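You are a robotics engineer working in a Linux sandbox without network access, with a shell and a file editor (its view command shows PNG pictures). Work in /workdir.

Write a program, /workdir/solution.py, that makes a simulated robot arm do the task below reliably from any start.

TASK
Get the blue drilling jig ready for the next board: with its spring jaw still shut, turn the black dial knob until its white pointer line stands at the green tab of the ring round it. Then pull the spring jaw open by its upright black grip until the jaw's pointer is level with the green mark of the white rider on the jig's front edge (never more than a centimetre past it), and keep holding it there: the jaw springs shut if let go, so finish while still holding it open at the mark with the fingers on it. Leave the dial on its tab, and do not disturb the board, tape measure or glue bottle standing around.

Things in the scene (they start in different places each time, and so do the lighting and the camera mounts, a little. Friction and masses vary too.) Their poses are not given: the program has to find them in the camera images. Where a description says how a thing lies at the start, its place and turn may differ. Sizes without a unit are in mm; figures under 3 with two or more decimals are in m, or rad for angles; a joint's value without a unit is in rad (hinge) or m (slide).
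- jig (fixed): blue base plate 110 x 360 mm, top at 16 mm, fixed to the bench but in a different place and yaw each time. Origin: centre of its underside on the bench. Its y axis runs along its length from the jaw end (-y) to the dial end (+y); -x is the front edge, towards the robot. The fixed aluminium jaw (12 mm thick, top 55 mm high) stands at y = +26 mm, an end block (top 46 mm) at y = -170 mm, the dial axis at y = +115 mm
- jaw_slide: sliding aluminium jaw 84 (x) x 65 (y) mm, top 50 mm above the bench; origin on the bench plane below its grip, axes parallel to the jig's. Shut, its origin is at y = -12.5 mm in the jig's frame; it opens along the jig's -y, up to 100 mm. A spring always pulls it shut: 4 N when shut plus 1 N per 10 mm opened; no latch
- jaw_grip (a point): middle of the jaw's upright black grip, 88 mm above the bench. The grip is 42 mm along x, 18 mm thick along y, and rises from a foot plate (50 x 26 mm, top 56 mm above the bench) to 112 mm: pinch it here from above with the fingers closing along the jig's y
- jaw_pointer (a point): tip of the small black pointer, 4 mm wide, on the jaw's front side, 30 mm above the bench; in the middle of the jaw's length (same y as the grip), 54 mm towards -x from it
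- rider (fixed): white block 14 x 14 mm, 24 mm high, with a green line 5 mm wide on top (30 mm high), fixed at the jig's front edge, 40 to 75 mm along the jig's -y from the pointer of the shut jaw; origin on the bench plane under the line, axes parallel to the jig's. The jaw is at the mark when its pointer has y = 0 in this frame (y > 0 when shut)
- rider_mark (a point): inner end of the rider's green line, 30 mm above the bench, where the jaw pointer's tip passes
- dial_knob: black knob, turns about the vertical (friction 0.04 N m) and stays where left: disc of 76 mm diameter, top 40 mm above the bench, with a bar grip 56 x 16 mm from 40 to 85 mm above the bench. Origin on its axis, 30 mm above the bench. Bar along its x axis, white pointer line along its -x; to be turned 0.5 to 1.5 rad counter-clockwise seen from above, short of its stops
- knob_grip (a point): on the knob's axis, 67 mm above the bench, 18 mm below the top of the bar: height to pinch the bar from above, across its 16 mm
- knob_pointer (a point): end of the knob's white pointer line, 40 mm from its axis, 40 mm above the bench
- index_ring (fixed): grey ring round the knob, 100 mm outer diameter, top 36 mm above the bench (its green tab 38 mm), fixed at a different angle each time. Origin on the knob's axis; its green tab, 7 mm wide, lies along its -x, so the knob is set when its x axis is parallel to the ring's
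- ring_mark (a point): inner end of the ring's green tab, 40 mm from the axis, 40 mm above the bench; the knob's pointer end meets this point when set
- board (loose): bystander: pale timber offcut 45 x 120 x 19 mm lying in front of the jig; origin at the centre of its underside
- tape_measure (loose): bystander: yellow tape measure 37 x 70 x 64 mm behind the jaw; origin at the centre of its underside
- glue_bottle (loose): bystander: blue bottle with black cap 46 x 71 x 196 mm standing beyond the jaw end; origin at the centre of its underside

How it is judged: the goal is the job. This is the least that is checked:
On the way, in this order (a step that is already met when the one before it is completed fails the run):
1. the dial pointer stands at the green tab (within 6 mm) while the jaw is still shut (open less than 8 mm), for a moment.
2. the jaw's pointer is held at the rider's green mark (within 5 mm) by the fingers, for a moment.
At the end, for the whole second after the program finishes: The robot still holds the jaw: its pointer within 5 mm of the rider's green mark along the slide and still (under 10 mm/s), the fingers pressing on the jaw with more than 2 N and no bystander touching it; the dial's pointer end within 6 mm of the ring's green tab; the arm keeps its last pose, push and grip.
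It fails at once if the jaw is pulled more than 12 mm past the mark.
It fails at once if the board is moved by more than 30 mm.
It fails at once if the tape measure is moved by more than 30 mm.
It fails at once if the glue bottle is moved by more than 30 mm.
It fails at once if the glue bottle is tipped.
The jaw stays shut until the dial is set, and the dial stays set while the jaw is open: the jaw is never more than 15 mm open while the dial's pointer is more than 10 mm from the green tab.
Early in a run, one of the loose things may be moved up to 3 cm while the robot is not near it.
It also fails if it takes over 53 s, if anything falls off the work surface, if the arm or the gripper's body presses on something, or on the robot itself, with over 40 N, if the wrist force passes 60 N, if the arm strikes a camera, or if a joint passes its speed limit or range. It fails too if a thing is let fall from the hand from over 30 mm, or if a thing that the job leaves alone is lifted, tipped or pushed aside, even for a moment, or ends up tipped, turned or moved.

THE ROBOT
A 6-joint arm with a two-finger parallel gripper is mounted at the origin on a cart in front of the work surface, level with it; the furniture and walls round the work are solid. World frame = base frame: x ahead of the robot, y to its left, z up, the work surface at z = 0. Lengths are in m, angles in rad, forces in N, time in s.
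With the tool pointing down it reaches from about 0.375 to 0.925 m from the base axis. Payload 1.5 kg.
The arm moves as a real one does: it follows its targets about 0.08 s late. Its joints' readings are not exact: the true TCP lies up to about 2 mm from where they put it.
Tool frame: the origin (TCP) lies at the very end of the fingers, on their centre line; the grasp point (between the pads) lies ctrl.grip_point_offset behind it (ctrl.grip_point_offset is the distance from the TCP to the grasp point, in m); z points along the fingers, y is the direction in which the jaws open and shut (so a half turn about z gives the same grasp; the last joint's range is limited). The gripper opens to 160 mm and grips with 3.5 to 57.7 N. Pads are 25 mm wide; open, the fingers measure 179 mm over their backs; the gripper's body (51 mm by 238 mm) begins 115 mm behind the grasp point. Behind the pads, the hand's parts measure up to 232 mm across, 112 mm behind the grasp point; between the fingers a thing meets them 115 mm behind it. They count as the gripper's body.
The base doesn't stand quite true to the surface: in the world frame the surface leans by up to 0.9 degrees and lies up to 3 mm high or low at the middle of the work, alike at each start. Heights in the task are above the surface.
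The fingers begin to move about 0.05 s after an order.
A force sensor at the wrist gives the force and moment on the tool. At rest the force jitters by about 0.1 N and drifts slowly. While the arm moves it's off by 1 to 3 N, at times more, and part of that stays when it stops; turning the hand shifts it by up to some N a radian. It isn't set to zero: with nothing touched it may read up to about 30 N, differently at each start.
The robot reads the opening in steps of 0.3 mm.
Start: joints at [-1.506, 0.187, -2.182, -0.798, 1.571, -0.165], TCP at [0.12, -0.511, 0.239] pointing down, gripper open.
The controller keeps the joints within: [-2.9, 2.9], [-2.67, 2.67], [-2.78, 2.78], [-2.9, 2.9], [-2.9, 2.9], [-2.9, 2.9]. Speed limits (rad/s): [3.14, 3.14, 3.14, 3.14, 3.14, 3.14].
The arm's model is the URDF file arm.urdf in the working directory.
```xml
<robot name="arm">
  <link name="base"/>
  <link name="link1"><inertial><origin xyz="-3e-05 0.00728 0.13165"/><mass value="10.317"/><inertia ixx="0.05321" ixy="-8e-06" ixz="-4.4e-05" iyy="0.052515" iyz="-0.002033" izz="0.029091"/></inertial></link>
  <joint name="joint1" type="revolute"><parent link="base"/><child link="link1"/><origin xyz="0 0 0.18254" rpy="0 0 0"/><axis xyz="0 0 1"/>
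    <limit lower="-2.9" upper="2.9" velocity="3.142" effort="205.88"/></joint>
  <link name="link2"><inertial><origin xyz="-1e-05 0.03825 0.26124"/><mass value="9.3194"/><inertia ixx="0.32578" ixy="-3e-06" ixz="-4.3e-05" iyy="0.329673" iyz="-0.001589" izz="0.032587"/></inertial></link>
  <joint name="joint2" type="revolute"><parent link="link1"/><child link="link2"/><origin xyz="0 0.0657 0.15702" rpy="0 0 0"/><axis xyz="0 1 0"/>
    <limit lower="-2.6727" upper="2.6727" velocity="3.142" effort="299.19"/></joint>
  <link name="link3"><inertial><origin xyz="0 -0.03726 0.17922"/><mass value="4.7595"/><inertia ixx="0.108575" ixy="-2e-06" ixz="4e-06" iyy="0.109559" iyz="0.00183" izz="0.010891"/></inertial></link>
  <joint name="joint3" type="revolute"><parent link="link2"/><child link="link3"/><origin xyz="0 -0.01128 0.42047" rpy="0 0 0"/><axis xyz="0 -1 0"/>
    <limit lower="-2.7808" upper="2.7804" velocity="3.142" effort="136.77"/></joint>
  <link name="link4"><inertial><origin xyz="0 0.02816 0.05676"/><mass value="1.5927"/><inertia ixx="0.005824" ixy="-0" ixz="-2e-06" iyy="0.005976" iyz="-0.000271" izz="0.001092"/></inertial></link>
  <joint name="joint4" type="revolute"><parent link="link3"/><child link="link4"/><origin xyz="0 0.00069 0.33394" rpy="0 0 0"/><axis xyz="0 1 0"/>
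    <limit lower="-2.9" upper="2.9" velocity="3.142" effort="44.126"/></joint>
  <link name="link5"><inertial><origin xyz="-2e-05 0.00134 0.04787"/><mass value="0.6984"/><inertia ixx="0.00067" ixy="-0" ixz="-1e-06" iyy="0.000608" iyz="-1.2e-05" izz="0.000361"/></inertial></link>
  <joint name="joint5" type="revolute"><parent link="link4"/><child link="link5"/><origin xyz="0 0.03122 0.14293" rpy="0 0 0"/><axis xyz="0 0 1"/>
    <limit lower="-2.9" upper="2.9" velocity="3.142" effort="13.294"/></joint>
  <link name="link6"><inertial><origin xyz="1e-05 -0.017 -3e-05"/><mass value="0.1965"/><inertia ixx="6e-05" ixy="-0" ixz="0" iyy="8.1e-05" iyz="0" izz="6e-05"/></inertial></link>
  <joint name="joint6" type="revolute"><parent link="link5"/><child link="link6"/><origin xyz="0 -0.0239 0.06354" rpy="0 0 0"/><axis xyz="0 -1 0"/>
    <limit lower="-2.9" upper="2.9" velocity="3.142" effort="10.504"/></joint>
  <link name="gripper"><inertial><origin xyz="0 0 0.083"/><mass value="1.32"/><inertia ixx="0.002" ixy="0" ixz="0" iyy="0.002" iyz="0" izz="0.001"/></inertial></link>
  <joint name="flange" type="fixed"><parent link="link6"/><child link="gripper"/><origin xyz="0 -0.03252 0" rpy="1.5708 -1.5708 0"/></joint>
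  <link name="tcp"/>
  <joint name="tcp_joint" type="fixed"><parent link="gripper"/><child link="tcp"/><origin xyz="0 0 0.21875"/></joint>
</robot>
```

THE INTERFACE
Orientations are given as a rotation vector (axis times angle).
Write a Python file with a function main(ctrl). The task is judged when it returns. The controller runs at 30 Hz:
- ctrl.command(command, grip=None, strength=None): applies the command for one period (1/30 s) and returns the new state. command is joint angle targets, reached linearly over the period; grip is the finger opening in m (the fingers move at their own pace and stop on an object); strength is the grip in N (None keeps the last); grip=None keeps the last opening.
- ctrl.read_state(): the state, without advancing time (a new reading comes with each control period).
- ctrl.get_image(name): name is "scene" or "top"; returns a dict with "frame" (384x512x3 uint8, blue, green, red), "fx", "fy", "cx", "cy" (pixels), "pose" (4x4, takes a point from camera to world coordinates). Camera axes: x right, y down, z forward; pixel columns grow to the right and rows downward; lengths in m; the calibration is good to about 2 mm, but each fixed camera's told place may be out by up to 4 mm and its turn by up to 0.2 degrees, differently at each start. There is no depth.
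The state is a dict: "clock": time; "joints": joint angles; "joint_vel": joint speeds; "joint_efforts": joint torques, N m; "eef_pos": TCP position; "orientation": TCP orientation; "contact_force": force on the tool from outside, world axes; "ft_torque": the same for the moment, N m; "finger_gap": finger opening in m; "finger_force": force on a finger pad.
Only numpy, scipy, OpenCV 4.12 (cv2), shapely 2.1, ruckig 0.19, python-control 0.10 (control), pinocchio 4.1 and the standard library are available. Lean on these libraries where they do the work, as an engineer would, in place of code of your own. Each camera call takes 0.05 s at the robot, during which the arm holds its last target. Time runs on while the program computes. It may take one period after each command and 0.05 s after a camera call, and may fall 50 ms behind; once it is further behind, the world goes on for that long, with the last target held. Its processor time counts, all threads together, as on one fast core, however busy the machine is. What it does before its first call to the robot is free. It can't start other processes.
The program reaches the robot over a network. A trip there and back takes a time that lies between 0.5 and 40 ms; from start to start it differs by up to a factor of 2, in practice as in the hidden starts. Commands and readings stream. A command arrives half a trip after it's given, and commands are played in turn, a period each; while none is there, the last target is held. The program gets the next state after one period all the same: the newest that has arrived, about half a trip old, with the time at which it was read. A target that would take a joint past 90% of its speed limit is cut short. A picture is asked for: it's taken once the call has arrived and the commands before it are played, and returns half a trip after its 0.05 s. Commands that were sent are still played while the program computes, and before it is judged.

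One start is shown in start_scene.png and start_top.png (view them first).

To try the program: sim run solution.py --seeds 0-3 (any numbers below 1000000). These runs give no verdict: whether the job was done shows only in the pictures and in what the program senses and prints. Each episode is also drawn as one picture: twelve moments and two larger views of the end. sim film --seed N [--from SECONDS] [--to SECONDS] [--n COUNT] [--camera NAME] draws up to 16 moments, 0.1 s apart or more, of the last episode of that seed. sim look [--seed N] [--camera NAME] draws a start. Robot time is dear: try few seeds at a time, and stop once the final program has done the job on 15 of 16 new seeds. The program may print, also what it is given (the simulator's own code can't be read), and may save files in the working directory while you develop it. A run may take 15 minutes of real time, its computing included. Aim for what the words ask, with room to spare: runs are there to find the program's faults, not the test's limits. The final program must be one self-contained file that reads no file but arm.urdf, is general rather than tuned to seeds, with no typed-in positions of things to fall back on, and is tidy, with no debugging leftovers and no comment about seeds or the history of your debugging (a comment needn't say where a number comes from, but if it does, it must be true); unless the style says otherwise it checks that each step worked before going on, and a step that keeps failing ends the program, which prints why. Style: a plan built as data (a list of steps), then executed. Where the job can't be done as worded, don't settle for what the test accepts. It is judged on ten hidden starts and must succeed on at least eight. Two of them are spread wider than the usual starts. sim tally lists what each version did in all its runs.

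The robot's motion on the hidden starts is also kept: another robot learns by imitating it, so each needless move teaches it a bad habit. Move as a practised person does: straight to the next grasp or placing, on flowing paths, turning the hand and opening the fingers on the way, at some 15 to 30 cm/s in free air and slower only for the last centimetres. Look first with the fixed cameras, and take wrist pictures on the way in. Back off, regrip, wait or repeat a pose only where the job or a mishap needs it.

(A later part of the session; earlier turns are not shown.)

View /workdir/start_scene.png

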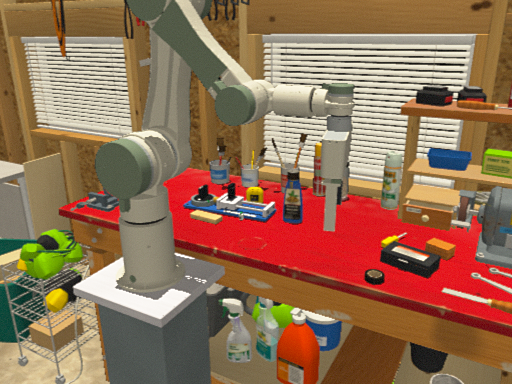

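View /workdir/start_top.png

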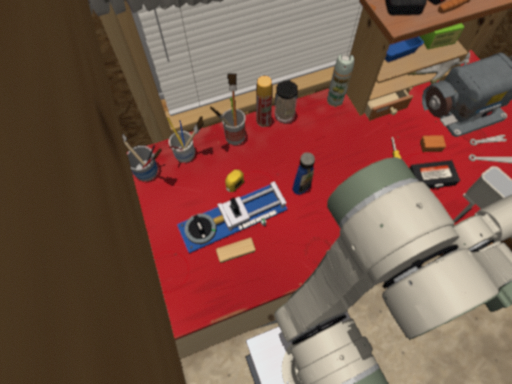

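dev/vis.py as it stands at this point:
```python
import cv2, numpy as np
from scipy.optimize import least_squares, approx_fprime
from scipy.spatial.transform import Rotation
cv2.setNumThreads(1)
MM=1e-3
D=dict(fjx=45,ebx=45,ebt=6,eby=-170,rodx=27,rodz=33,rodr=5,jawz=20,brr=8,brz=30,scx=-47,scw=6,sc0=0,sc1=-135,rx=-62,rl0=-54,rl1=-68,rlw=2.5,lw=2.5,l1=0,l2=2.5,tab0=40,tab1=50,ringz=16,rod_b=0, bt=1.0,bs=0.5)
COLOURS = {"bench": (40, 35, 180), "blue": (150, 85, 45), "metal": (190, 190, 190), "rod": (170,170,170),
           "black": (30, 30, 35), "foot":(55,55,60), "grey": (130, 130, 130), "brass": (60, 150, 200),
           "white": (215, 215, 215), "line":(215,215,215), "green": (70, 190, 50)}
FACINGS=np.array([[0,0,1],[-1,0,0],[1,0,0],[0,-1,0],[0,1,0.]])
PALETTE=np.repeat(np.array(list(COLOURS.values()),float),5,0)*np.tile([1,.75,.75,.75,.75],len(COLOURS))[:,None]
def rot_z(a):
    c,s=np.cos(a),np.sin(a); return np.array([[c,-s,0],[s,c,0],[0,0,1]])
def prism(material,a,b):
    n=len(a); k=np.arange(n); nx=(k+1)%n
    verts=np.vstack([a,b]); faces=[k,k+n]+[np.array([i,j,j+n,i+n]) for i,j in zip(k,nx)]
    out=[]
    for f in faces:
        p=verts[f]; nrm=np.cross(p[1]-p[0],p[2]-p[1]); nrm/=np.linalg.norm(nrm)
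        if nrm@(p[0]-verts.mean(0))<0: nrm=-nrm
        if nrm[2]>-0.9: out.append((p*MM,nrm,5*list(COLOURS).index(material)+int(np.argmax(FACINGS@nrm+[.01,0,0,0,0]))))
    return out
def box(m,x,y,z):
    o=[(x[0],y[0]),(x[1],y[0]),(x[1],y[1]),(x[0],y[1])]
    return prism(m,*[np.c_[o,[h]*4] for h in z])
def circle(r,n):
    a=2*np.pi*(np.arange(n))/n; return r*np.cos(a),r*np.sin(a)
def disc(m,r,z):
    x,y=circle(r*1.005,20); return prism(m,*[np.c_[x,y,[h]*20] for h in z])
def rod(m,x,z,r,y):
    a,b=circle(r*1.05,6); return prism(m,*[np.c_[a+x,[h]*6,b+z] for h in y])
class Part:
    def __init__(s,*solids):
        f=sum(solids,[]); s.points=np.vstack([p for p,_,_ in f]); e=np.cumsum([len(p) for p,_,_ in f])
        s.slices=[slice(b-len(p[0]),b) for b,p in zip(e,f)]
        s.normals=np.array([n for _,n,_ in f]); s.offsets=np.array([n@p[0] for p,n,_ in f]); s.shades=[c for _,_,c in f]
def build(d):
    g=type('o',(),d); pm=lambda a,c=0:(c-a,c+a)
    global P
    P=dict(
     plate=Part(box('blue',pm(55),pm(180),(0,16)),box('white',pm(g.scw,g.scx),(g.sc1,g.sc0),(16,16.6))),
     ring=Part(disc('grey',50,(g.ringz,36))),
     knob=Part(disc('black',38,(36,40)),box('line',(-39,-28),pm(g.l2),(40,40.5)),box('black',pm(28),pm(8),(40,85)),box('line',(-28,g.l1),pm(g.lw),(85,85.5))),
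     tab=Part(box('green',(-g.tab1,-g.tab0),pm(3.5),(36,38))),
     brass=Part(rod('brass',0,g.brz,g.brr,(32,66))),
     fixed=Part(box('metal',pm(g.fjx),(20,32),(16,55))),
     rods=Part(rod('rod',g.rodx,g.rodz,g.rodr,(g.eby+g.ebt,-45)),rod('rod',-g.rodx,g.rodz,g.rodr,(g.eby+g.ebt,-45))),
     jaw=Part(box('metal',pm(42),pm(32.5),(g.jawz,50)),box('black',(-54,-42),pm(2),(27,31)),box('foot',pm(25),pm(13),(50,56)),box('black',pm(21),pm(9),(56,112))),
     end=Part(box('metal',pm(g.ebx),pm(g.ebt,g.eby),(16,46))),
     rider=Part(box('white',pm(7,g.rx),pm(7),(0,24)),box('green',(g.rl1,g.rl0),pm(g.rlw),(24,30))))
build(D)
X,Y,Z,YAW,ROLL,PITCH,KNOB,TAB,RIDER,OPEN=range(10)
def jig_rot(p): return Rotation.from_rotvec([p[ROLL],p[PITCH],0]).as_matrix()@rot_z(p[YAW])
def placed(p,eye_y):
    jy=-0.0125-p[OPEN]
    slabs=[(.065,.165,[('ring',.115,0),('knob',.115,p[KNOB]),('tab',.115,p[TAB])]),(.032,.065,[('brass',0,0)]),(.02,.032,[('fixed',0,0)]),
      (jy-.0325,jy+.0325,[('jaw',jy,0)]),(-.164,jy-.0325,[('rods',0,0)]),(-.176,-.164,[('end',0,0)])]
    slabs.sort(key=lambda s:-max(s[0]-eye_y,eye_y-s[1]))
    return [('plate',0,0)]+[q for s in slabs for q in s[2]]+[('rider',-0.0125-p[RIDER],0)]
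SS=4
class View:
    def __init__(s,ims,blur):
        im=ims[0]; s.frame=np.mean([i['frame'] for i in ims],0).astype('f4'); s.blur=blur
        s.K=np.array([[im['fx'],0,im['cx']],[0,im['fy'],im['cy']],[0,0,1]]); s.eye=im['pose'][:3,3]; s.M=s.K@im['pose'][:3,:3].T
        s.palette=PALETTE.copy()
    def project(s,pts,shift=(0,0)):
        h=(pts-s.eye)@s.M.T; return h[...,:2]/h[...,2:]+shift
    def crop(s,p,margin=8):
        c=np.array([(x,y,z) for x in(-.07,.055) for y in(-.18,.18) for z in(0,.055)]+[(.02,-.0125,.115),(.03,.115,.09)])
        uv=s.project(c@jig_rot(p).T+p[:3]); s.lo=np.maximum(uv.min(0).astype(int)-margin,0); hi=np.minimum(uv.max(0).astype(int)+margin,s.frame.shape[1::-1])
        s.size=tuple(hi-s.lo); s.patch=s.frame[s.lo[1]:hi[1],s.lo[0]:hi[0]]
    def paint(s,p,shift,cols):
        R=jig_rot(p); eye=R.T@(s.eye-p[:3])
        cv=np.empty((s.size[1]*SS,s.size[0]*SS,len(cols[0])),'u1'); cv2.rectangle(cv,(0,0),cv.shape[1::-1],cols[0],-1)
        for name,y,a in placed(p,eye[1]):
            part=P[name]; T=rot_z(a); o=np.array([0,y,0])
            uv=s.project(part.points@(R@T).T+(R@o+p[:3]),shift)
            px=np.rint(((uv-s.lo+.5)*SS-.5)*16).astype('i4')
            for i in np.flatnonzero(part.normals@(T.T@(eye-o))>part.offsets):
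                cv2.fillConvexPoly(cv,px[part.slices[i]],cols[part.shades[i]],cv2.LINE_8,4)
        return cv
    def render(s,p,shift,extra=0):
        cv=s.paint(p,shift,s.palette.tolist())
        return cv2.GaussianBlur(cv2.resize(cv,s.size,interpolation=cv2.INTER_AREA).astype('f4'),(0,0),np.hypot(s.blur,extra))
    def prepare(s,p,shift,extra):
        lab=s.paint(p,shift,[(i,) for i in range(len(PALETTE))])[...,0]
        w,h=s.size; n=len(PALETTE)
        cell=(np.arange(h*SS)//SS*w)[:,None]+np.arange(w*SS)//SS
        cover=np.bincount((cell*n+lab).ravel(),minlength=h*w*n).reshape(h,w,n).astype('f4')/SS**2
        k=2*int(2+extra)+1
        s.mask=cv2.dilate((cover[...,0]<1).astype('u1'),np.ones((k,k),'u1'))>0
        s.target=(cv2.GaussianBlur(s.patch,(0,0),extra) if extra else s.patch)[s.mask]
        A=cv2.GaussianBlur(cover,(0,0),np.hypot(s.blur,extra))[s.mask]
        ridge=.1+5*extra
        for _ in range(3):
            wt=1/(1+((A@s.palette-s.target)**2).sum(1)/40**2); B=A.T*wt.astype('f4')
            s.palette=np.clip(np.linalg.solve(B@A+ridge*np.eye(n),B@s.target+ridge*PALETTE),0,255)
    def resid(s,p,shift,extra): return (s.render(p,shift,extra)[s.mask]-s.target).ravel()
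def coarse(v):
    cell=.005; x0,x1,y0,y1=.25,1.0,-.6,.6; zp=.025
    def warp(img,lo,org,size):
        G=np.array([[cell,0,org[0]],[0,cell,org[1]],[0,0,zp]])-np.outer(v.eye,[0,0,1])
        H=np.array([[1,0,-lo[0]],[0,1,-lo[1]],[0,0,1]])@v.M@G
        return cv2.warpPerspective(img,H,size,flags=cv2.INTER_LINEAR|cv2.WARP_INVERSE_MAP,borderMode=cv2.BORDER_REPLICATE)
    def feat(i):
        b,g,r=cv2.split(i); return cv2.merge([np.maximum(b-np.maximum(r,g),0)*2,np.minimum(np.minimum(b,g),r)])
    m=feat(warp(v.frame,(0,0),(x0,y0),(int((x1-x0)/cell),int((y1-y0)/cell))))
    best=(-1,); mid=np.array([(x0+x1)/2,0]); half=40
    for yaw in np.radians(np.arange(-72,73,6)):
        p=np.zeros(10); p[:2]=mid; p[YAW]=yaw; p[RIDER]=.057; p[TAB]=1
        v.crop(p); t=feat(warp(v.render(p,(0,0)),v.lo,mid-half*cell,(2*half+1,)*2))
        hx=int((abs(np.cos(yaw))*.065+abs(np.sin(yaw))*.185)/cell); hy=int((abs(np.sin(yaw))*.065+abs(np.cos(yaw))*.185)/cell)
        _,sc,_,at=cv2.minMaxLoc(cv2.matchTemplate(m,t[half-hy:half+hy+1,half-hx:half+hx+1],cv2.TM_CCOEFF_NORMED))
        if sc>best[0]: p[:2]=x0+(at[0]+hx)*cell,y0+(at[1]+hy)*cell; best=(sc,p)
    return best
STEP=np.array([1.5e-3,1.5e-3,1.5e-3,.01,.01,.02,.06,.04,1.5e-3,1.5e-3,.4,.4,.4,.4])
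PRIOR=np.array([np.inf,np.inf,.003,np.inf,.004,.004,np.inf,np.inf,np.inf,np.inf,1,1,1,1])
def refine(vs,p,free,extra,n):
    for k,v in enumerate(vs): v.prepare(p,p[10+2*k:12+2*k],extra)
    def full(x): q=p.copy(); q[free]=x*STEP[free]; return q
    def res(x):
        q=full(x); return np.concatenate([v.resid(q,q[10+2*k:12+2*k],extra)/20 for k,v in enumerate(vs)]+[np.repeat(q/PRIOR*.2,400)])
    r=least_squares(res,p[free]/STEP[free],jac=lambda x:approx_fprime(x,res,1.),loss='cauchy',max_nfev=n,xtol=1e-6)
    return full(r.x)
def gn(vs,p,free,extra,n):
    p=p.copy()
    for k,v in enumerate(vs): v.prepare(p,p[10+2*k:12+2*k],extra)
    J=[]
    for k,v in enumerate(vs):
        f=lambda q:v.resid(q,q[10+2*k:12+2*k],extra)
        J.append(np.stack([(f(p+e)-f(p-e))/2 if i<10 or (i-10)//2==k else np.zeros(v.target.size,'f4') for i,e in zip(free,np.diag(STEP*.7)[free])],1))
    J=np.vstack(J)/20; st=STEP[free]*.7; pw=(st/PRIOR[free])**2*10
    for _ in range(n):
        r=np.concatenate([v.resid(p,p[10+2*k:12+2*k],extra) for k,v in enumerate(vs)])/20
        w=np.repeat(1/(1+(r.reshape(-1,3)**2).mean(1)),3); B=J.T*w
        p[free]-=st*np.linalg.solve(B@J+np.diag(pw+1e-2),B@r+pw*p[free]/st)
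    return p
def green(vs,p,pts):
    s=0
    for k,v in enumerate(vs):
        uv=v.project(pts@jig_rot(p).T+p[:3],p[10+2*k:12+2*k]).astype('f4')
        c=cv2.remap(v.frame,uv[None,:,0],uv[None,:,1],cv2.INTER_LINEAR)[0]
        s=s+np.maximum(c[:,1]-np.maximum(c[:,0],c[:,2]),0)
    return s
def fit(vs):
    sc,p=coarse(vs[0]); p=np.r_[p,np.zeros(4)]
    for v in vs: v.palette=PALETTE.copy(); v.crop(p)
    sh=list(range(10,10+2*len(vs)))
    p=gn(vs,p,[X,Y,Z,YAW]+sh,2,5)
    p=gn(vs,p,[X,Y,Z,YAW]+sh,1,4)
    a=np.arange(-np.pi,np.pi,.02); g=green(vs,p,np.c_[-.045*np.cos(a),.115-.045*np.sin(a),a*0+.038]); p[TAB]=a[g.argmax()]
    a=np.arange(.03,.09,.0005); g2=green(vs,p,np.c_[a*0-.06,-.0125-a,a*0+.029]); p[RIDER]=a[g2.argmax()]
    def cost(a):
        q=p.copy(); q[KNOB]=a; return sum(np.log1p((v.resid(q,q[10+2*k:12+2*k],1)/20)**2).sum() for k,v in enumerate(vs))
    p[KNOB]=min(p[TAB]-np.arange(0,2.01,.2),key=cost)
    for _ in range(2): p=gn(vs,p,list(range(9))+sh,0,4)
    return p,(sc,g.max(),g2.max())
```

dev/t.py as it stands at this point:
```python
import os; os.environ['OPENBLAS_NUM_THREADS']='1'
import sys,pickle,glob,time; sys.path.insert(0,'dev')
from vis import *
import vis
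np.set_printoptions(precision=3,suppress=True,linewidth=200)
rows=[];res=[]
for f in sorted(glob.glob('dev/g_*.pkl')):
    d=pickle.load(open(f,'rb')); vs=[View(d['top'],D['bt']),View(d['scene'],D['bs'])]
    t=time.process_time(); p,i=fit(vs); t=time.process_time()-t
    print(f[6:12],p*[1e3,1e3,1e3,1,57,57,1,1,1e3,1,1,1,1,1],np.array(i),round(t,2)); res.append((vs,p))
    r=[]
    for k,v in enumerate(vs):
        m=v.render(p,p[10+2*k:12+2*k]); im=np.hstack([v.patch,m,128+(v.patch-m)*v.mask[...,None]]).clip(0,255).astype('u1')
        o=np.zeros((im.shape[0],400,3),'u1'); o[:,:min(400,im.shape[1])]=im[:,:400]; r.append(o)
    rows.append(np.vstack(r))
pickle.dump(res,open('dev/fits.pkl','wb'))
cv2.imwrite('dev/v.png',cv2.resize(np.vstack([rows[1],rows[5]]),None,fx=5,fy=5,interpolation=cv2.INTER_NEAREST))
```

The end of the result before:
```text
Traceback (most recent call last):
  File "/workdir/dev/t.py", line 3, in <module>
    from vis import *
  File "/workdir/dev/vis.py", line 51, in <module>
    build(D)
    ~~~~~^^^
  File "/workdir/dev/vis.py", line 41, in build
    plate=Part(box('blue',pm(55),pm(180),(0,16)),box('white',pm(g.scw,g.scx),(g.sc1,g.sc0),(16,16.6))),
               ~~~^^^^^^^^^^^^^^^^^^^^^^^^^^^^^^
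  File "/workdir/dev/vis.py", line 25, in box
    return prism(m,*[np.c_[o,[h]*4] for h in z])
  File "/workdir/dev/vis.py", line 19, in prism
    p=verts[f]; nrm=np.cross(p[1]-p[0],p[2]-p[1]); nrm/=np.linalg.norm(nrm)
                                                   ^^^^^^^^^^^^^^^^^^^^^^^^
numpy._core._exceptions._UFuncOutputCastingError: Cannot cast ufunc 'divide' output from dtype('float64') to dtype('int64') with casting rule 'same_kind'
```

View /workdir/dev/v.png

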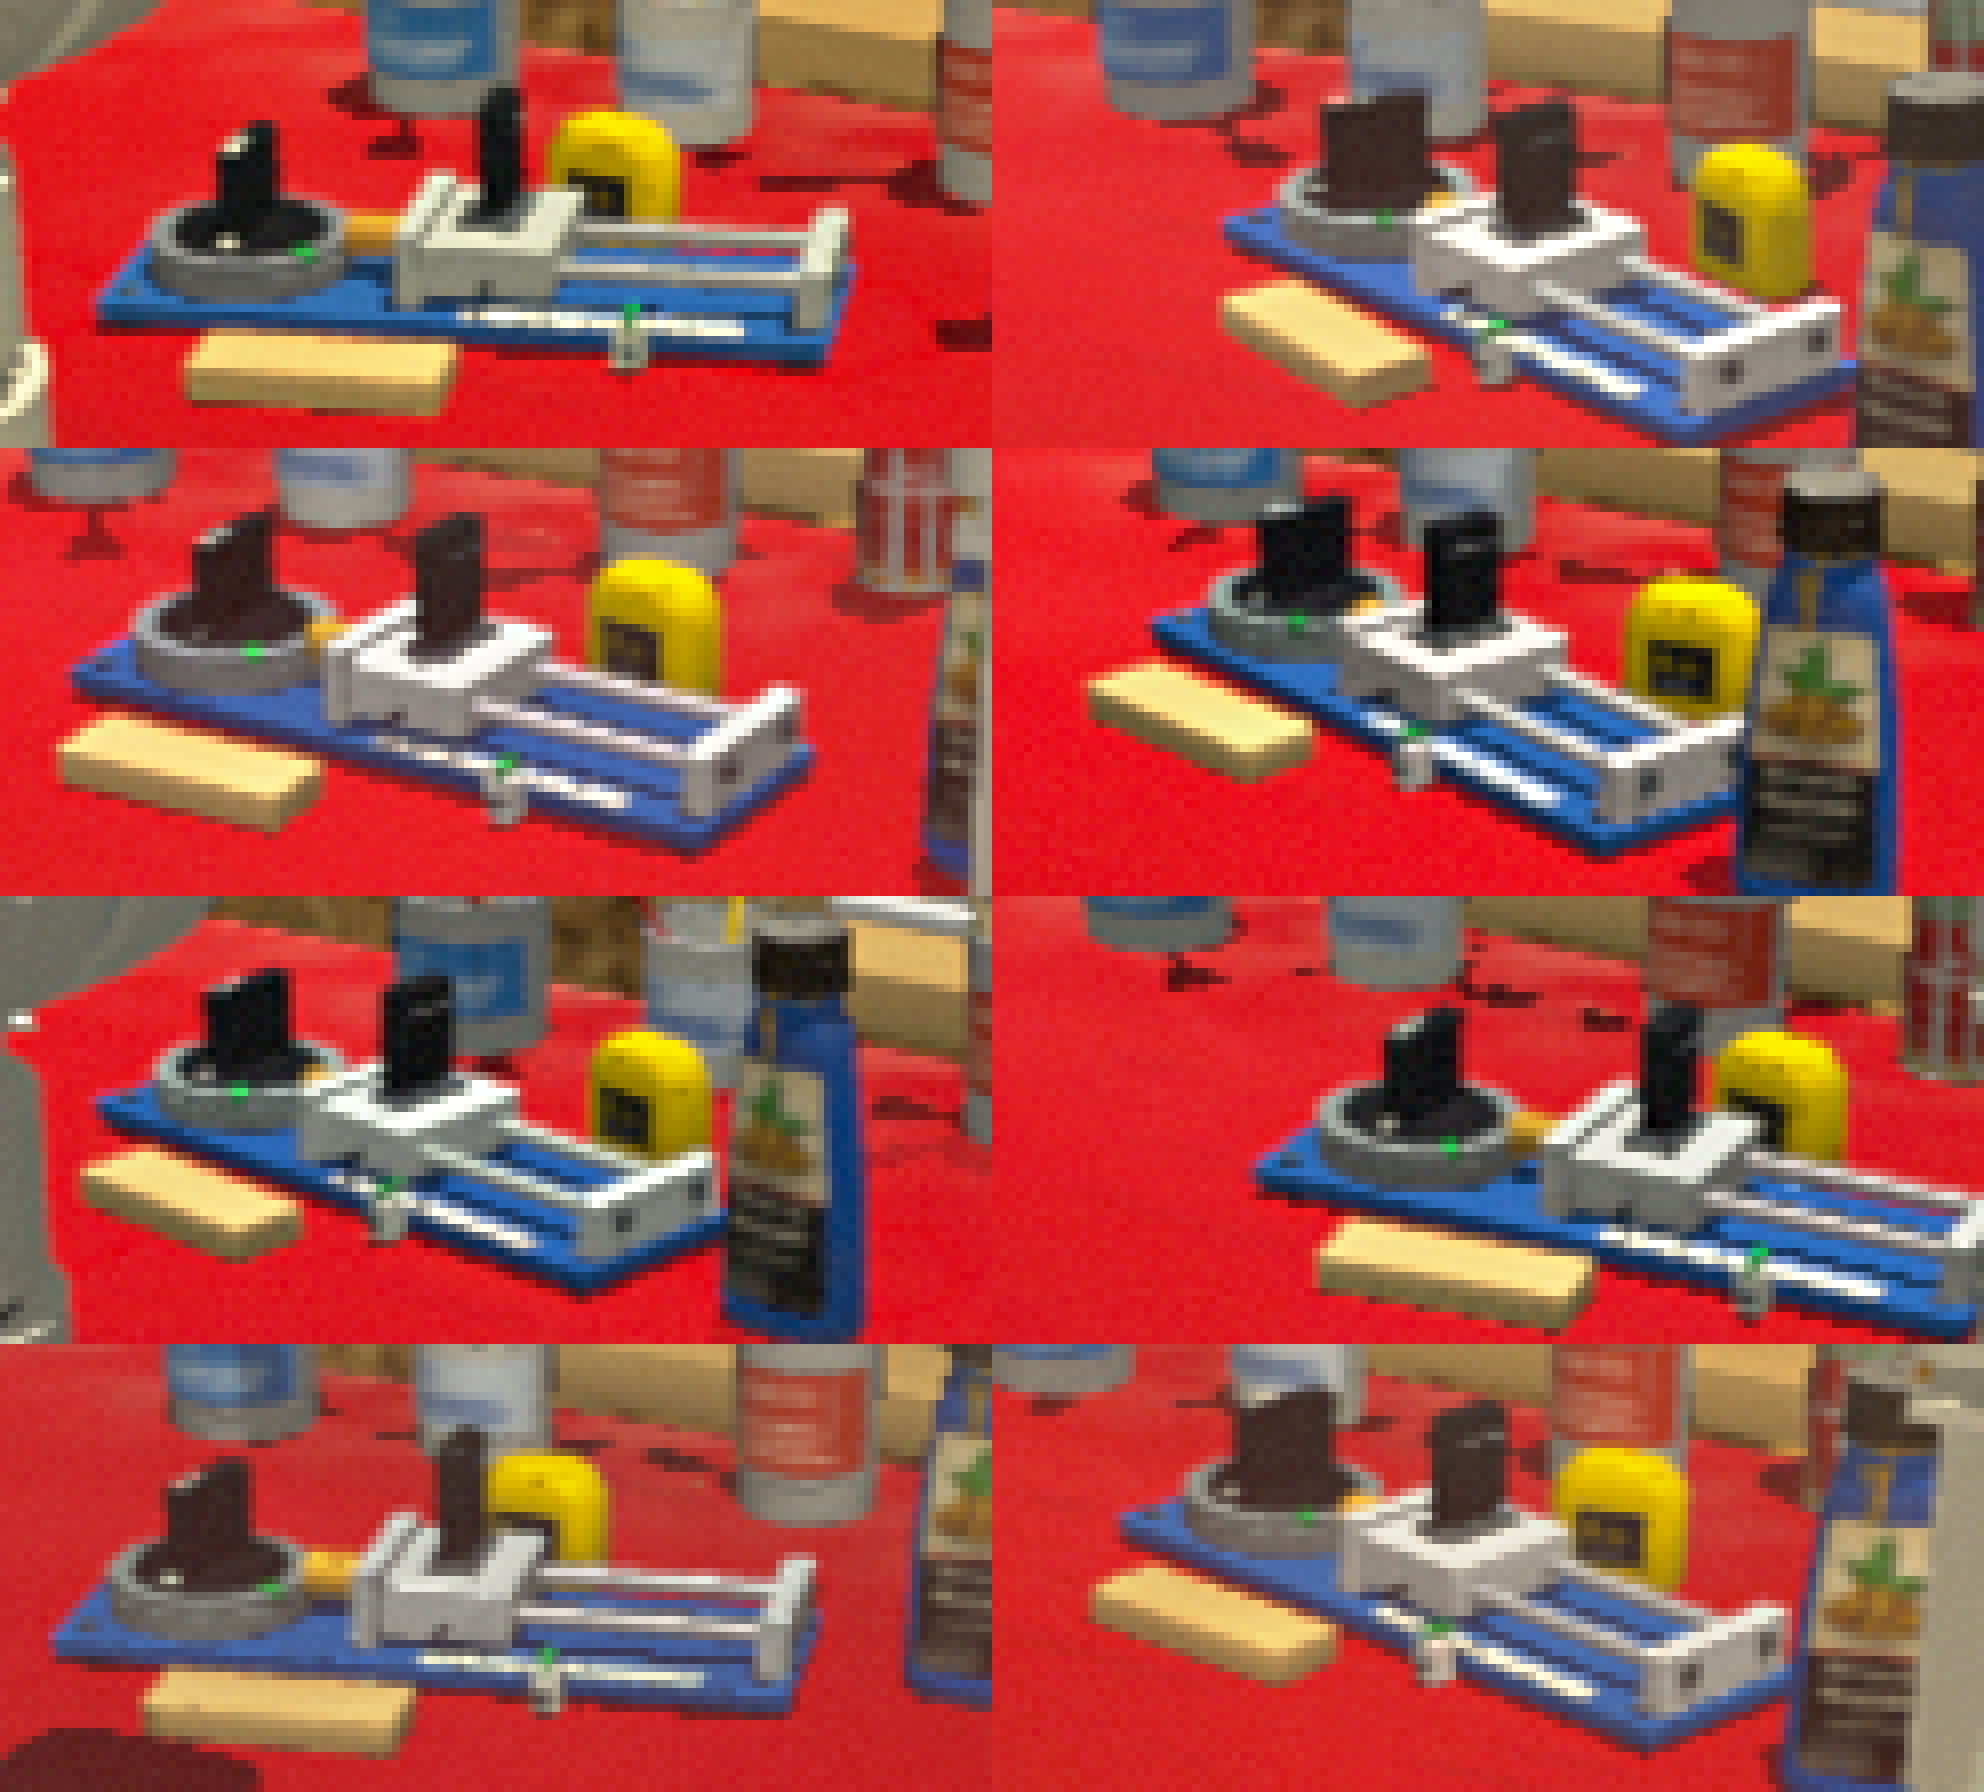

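```bash
cd /workdir; sed -i 's/verts=np.vstack(\[a,b\]);/verts=np.vstack([a,b]).astype(float);/' dev/vis.py; python dev/t.py
```

```text
000_92 [557.854 110.931  -2.588   0.361  -0.032  -0.358   0.004   0.868  74.275   0.      4.603   1.34    2.595   0.7  ] [  0.838 122.187  91.317] 0.31
001_92 [603.244 -60.114   0.788  -0.391   0.012  -0.178  -0.391   0.972  41.526   0.     -2.268   0.738  -1.048   0.238] [ 0.874 81.757 88.743] 0.27
159880 [575.506 -51.679  -2.084  -0.097  -0.076  -0.333   0.124   0.822  70.408   0.      1.393   0.227  -0.013  -0.527] [  0.896 138.468  56.938] 0.29
163785 [586.884   6.66   -0.168  -0.365  -0.049  -0.385   0.111   0.848  40.135   0.     -0.696   1.961   0.169   0.134] [  0.816 117.518  39.713] 0.27
164380 [602.114 188.423   1.079  -0.19    0.095  -0.312   0.076   0.714  39.511   0.      0.697   0.558   0.014   0.298] [  0.867 128.673  68.033] 0.28
172943 [ 586.237 -143.71    -0.753    0.067   -0.253   -0.275   -0.057    0.737   70.385    0.       0.849    0.834   -0.814    0.407] [  0.857 135.555 105.154] 0.29
173129 [565.485  18.041  -5.267   0.29   -0.325  -0.211  -0.287   0.987  54.843   0.      0.737   0.206   0.42   -1.493] [  0.881 116.88   86.982] 0.31
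176570 [605.604 -74.675  -1.598  -0.285  -0.037  -0.164  -0.133   1.045  41.476   0.     -0.498   0.173   0.382  -1.241] [ 0.874 96.769 62.906] 0.3
177685 [590.13   97.521  -5.315  -0.376  -0.036  -0.216  -0.139   0.75   52.626   0.     -0.854   1.151  -1.535  -0.19 ] [ 0.783 58.022 77.996] 0.29
186395 [538.057  77.002  -1.182  -0.107  -0.193  -0.344  -0.001   0.937  74.359   0.      0.851   1.542  -0.733   0.428] [  0.821 176.743 108.229] 0.33
186517 [565.027  39.453  -0.712   0.231  -0.221  -0.303  -0.156   0.835  58.207   0.      3.199   0.582   1.649  -0.069] [  0.887 139.051 127.578] 0.33
```

View /workdir/dev/v.png

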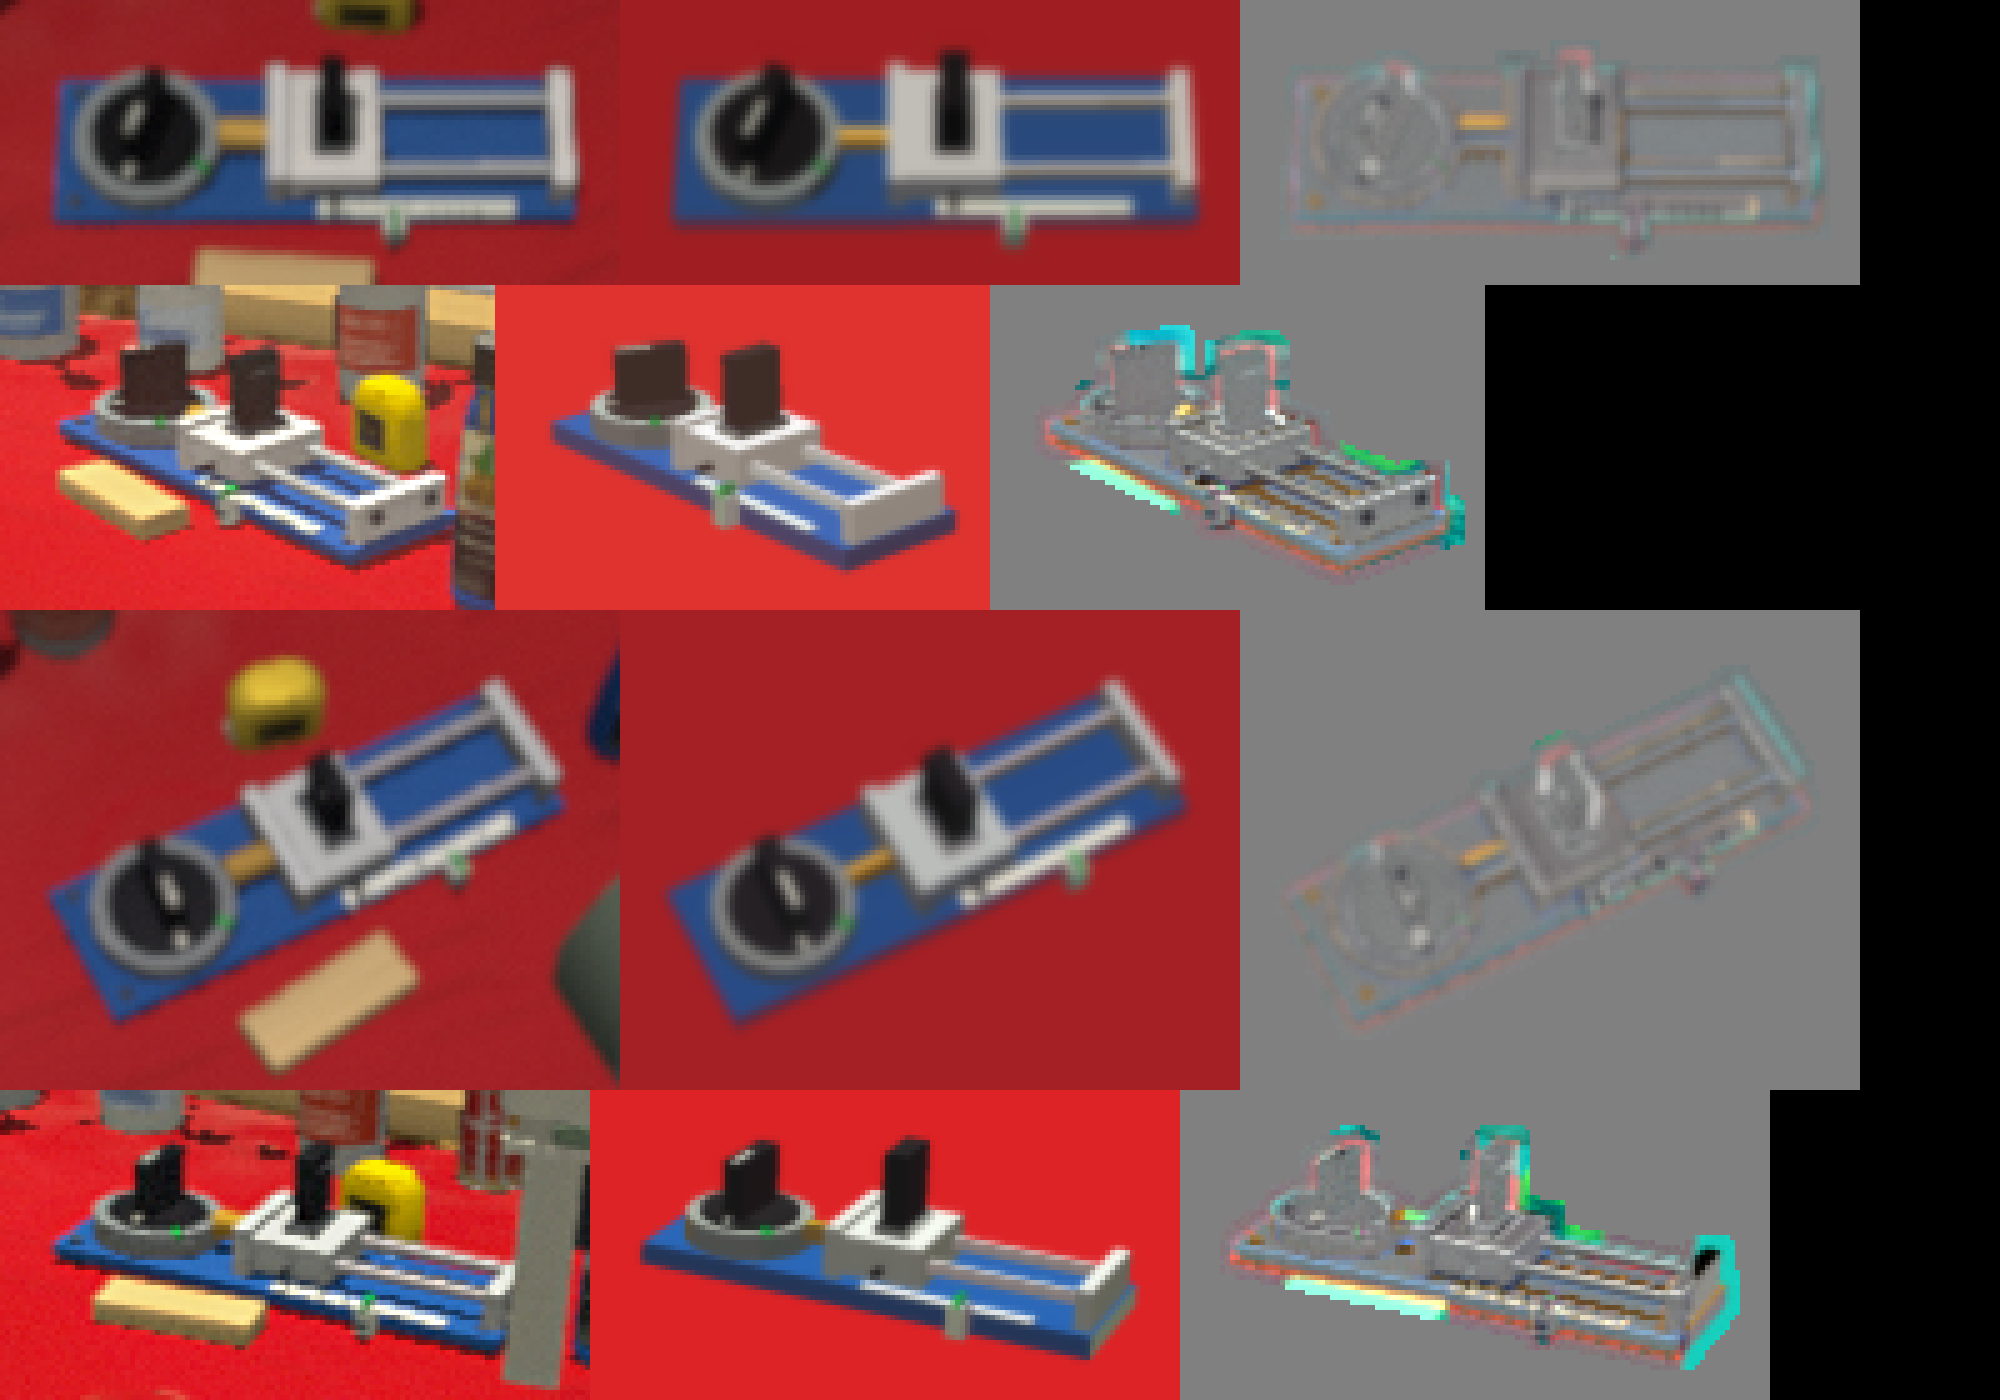

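```bash
cd /workdir; python - <<'E'
s=open('dev/vis.py').read()
s=s.replace("rod_b=0,","plz=3,gx=21,gy=9,gz=112,bx=28,by=8,jy1=32,seam=1,sc_z=16.6,rw=7,rz=0,l3=39,").replace("brr=8,brz=30","brr=10,brz=33").replace("ebt=6","ebt=7")
s=s.replace("pm(180),(0,16))","pm(180),(g.plz,16))").replace("box('black',pm(21),pm(9),(56,112))","box('black',pm(g.gx),pm(g.gy),(56,g.gz))")
s=s.replace("box('black',pm(28),pm(8)","box('black',pm(g.bx),pm(g.by)").replace("(-39,-28)","(-g.l3,-28)").replace("pm(7,g.rx),pm(7),(0,24)","pm(7,g.rx),pm(g.rw),(g.rz,24)")
s=s.replace("def green(","""def tri(vs,p):
    p=p.copy(); seen=[v.project(p[:3],p[10+2*k:12+2*k]) for k,v in enumerate(vs)]
    p[:3]=least_squares(lambda x:np.r_[np.concatenate([v.project(x)-s for v,s in zip(vs,seen)]),x[2]/.003],p[:3]).x
    p[10:10+2*len(vs)]=np.concatenate([s-v.project(p[:3]) for v,s in zip(vs,seen)]); return p
def green(""")
s=s.replace("[X,Y,Z,YAW]+sh","[YAW]+sh").replace("p=gn(vs,p,list(range(9))+sh,0,4)","p=gn(vs,tri(vs,p),list(range(3,9))+sh,0,4)").replace("return p,(sc","return tri(vs,p),(sc").replace(".004,.004,np.inf,np.inf,np.inf,np.inf,1,1,1,1",".004,.004,np.inf,np.inf,np.inf,np.inf,99,99,99,99")
s=s.replace("build(D)\nX","import json,os\nif os.path.exists('dev/D.json'): D.update(json.load(open('dev/D.json')))\nbuild(D)\nX")
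open('dev/vis.py','w').write(s)
E
cat > dev/cal.py <<'E'
import os; os.environ['OPENBLAS_NUM_THREADS']='1'
import sys,pickle,glob,json; sys.path.insert(0,'dev')
from vis import *
ds=[pickle.load(open(f,'rb')) for f in sorted(glob.glob('dev/g_*.pkl'))]
keys=[k for k in D if k not in('jy1','seam','sc_z')]
for it in range(4):
    build(D); fits=[]
    for d in ds:
        vs=[View(d['top'],D['bt']),View(d['scene'],D['bs'])]; p,_=fit(vs); fits.append((vs,p))
    def cost(d):
        build(d); c=0
        for vs,p in fits:
            for k,v in enumerate(vs):
                v.blur=d['bs' if k else 'bt']; c+=np.log1p((v.resid(p,p[10+2*k:12+2*k],0).reshape(-1,3)**2).mean(1)/400).sum()
        return c
    c0=cost(D)
    for k in keys:
        st=.1 if k in('bt','bs') else (1 if it<2 else .5)
        for sg in(1,-1):
            for _ in range(5):
                d=dict(D); d[k]=round(d[k]+sg*st,2)
                if k=='bs' and d[k]<.15: break
                c=cost(d)
                if c<c0: c0=c; D.update(d)
                else: break
    print(c0,D)
json.dump(D,open('dev/D.json','w'))
E
python dev/cal.py; python dev/t.py
```

View /workdir/dev/v.png

```text
28804.076 {'fjx': 45, 'ebx': 45, 'ebt': 7, 'eby': -170, 'rodx': 27, 'rodz': 33, 'rodr': 5, 'jawz': 20, 'brr': 12, 'brz': 34, 'scx': -47, 'scw': 6, 'sc0': -2, 'sc1': -139, 'rx': -61, 'rl0': -53, 'rl1': -66, 'rlw': 2.5, 'lw': 2.5, 'l1': -3, 'l2': 2.5, 'tab0': 39, 'tab1': 50, 'ringz': 17, 'plz': 4, 'gx': 17, 'gy': 8, 'gz': 112, 'bx': 24, 'by': 8, 'jy1': 32, 'seam': 1, 'sc_z': 16.6, 'rw': 7, 'rz': 2, 'l3': 37, 'bt': 1.0, 'bs': 0.5}
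27030.121 {'fjx': 45, 'ebx': 45, 'ebt': 7, 'eby': -170, 'rodx': 27, 'rodz': 34, 'rodr': 5, 'jawz': 20, 'brr': 12, 'brz': 34, 'scx': -47, 'scw': 6, 'sc0': -2, 'sc1': -139, 'rx': -61, 'rl0': -53, 'rl1': -66, 'rlw': 2.5, 'lw': 2.5, 'l1': -3, 'l2': 3.5, 'tab0': 39, 'tab1': 50, 'ringz': 17, 'plz': 5, 'gx': 17, 'gy': 7, 'gz': 112, 'bx': 24, 'by': 7, 'jy1': 32, 'seam': 1, 'sc_z': 16.6, 'rw': 7, 'rz': 3, 'l3': 36, 'bt': 1.0, 'bs': 0.5}
26068.44 {'fjx': 45, 'ebx': 45, 'ebt': 7.5, 'eby': -169.5, 'rodx': 27, 'rodz': 34.5, 'rodr': 5, 'jawz': 20, 'brr': 12, 'brz': 34.5, 'scx': -47, 'scw': 6.5, 'sc0': -2, 'sc1': -138.5, 'rx': -61, 'rl0': -52.5, 'rl1': -65.5, 'rlw': 2.5, 'lw': 2.5, 'l1': -3.5, 'l2': 4.0, 'tab0': 38.5, 'tab1': 50.5, 'ringz': 17.5, 'plz': 5, 'gx': 18.0, 'gy': 7, 'gz': 111.5, 'bx': 24.5, 'by': 6.5, 'jy1': 32, 'seam': 1, 'sc_z': 16.6, 'rw': 6.5, 'rz': 2.5, 'l3': 36, 'bt': 1.0, 'bs': 0.5}
26012.193 {'fjx': 45, 'ebx': 45, 'ebt': 7.5, 'eby': -169.5, 'rodx': 27, 'rodz': 35.0, 'rodr': 5, 'jawz': 20.5, 'brr': 12, 'brz': 34.5, 'scx': -47, 'scw': 6.5, 'sc0': -2, 'sc1': -138.5, 'rx': -61.5, 'rl0': -53.0, 'rl1': -66.0, 'rlw': 2.5, 'lw': 2.5, 'l1': -2.5, 'l2': 4.0, 'tab0': 38.5, 'tab1': 50.5, 'ringz': 17.5, 'plz': 5, 'gx': 18.0, 'gy': 7, 'gz': 111.5, 'bx': 24.5, 'by': 6.5, 'jy1': 32, 'seam': 1, 'sc_z': 16.6, 'rw': 6.0, 'rz': 2.5, 'l3': 35.5, 'bt': 1.0, 'bs': 0.5}
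000_92 [547.534  96.668  -0.688   0.357   0.006  -0.22   -0.058   0.88   74.104   0.     -0.448   0.814   1.04   -0.028] [  0.841 142.813 116.083] 0.27
001_92 [604.521 -52.583  -0.857  -0.39    0.271  -0.403  -0.379   0.99   41.79    0.     -0.218   0.095   0.234   0.347] [  0.881  91.019 125.826] 0.25
159880 [571.16  -54.536   0.543  -0.1     0.045  -0.385   0.057   0.827  70.114   0.      0.203  -0.153  -0.259  -0.171] [  0.909 163.1   100.256] 0.26
163785 [582.995   8.761  -0.856  -0.366   0.152  -0.413   0.076   0.856  40.501   0.     -0.591   0.796   1.075   0.021] [  0.814 136.73   69.574] 0.25
164380 [599.514 187.443  -0.06   -0.192   0.051  -0.426   0.054   0.715  39.896   0.      0.036  -0.103  -0.122   0.076] [  0.887 148.99   70.604] 0.26
172943 [ 580.391 -143.657   -0.27     0.065   -0.149   -0.213   -0.081    0.761   70.854    0.       0.158   -0.432   -0.437    0.333] [  0.862 151.261 130.953] 0.26
173129 [562.023  16.047   0.233   0.29   -0.146  -0.063  -0.321   0.987  54.952   0.     -0.102   0.311   0.323  -0.268] [  0.895 135.464 116.683] 0.27
176570 [606.147 -73.348   0.596  -0.285   0.139  -0.139  -0.162   1.053  41.298   0.     -0.08    0.46    0.437  -0.503] [  0.889 110.664  71.011] 0.24
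177685 [583.859 101.714  -1.268  -0.378  -0.032  -0.093  -0.105   0.745  52.327   0.     -0.185  -0.148   0.008   0.718] [ 0.79  70.158 86.992] 0.24
186395 [531.235  76.77   -0.449  -0.108   0.01   -0.297  -0.037   0.944  74.194   0.     -0.083  -0.002   0.058   0.219] [  0.842 187.145 145.373] 0.25
186517 [558.518  29.926   0.597   0.228  -0.204  -0.199  -0.221   0.845  58.049   0.     -0.027   0.347   0.32   -0.456] [  0.897 160.742 139.053] 0.26
```

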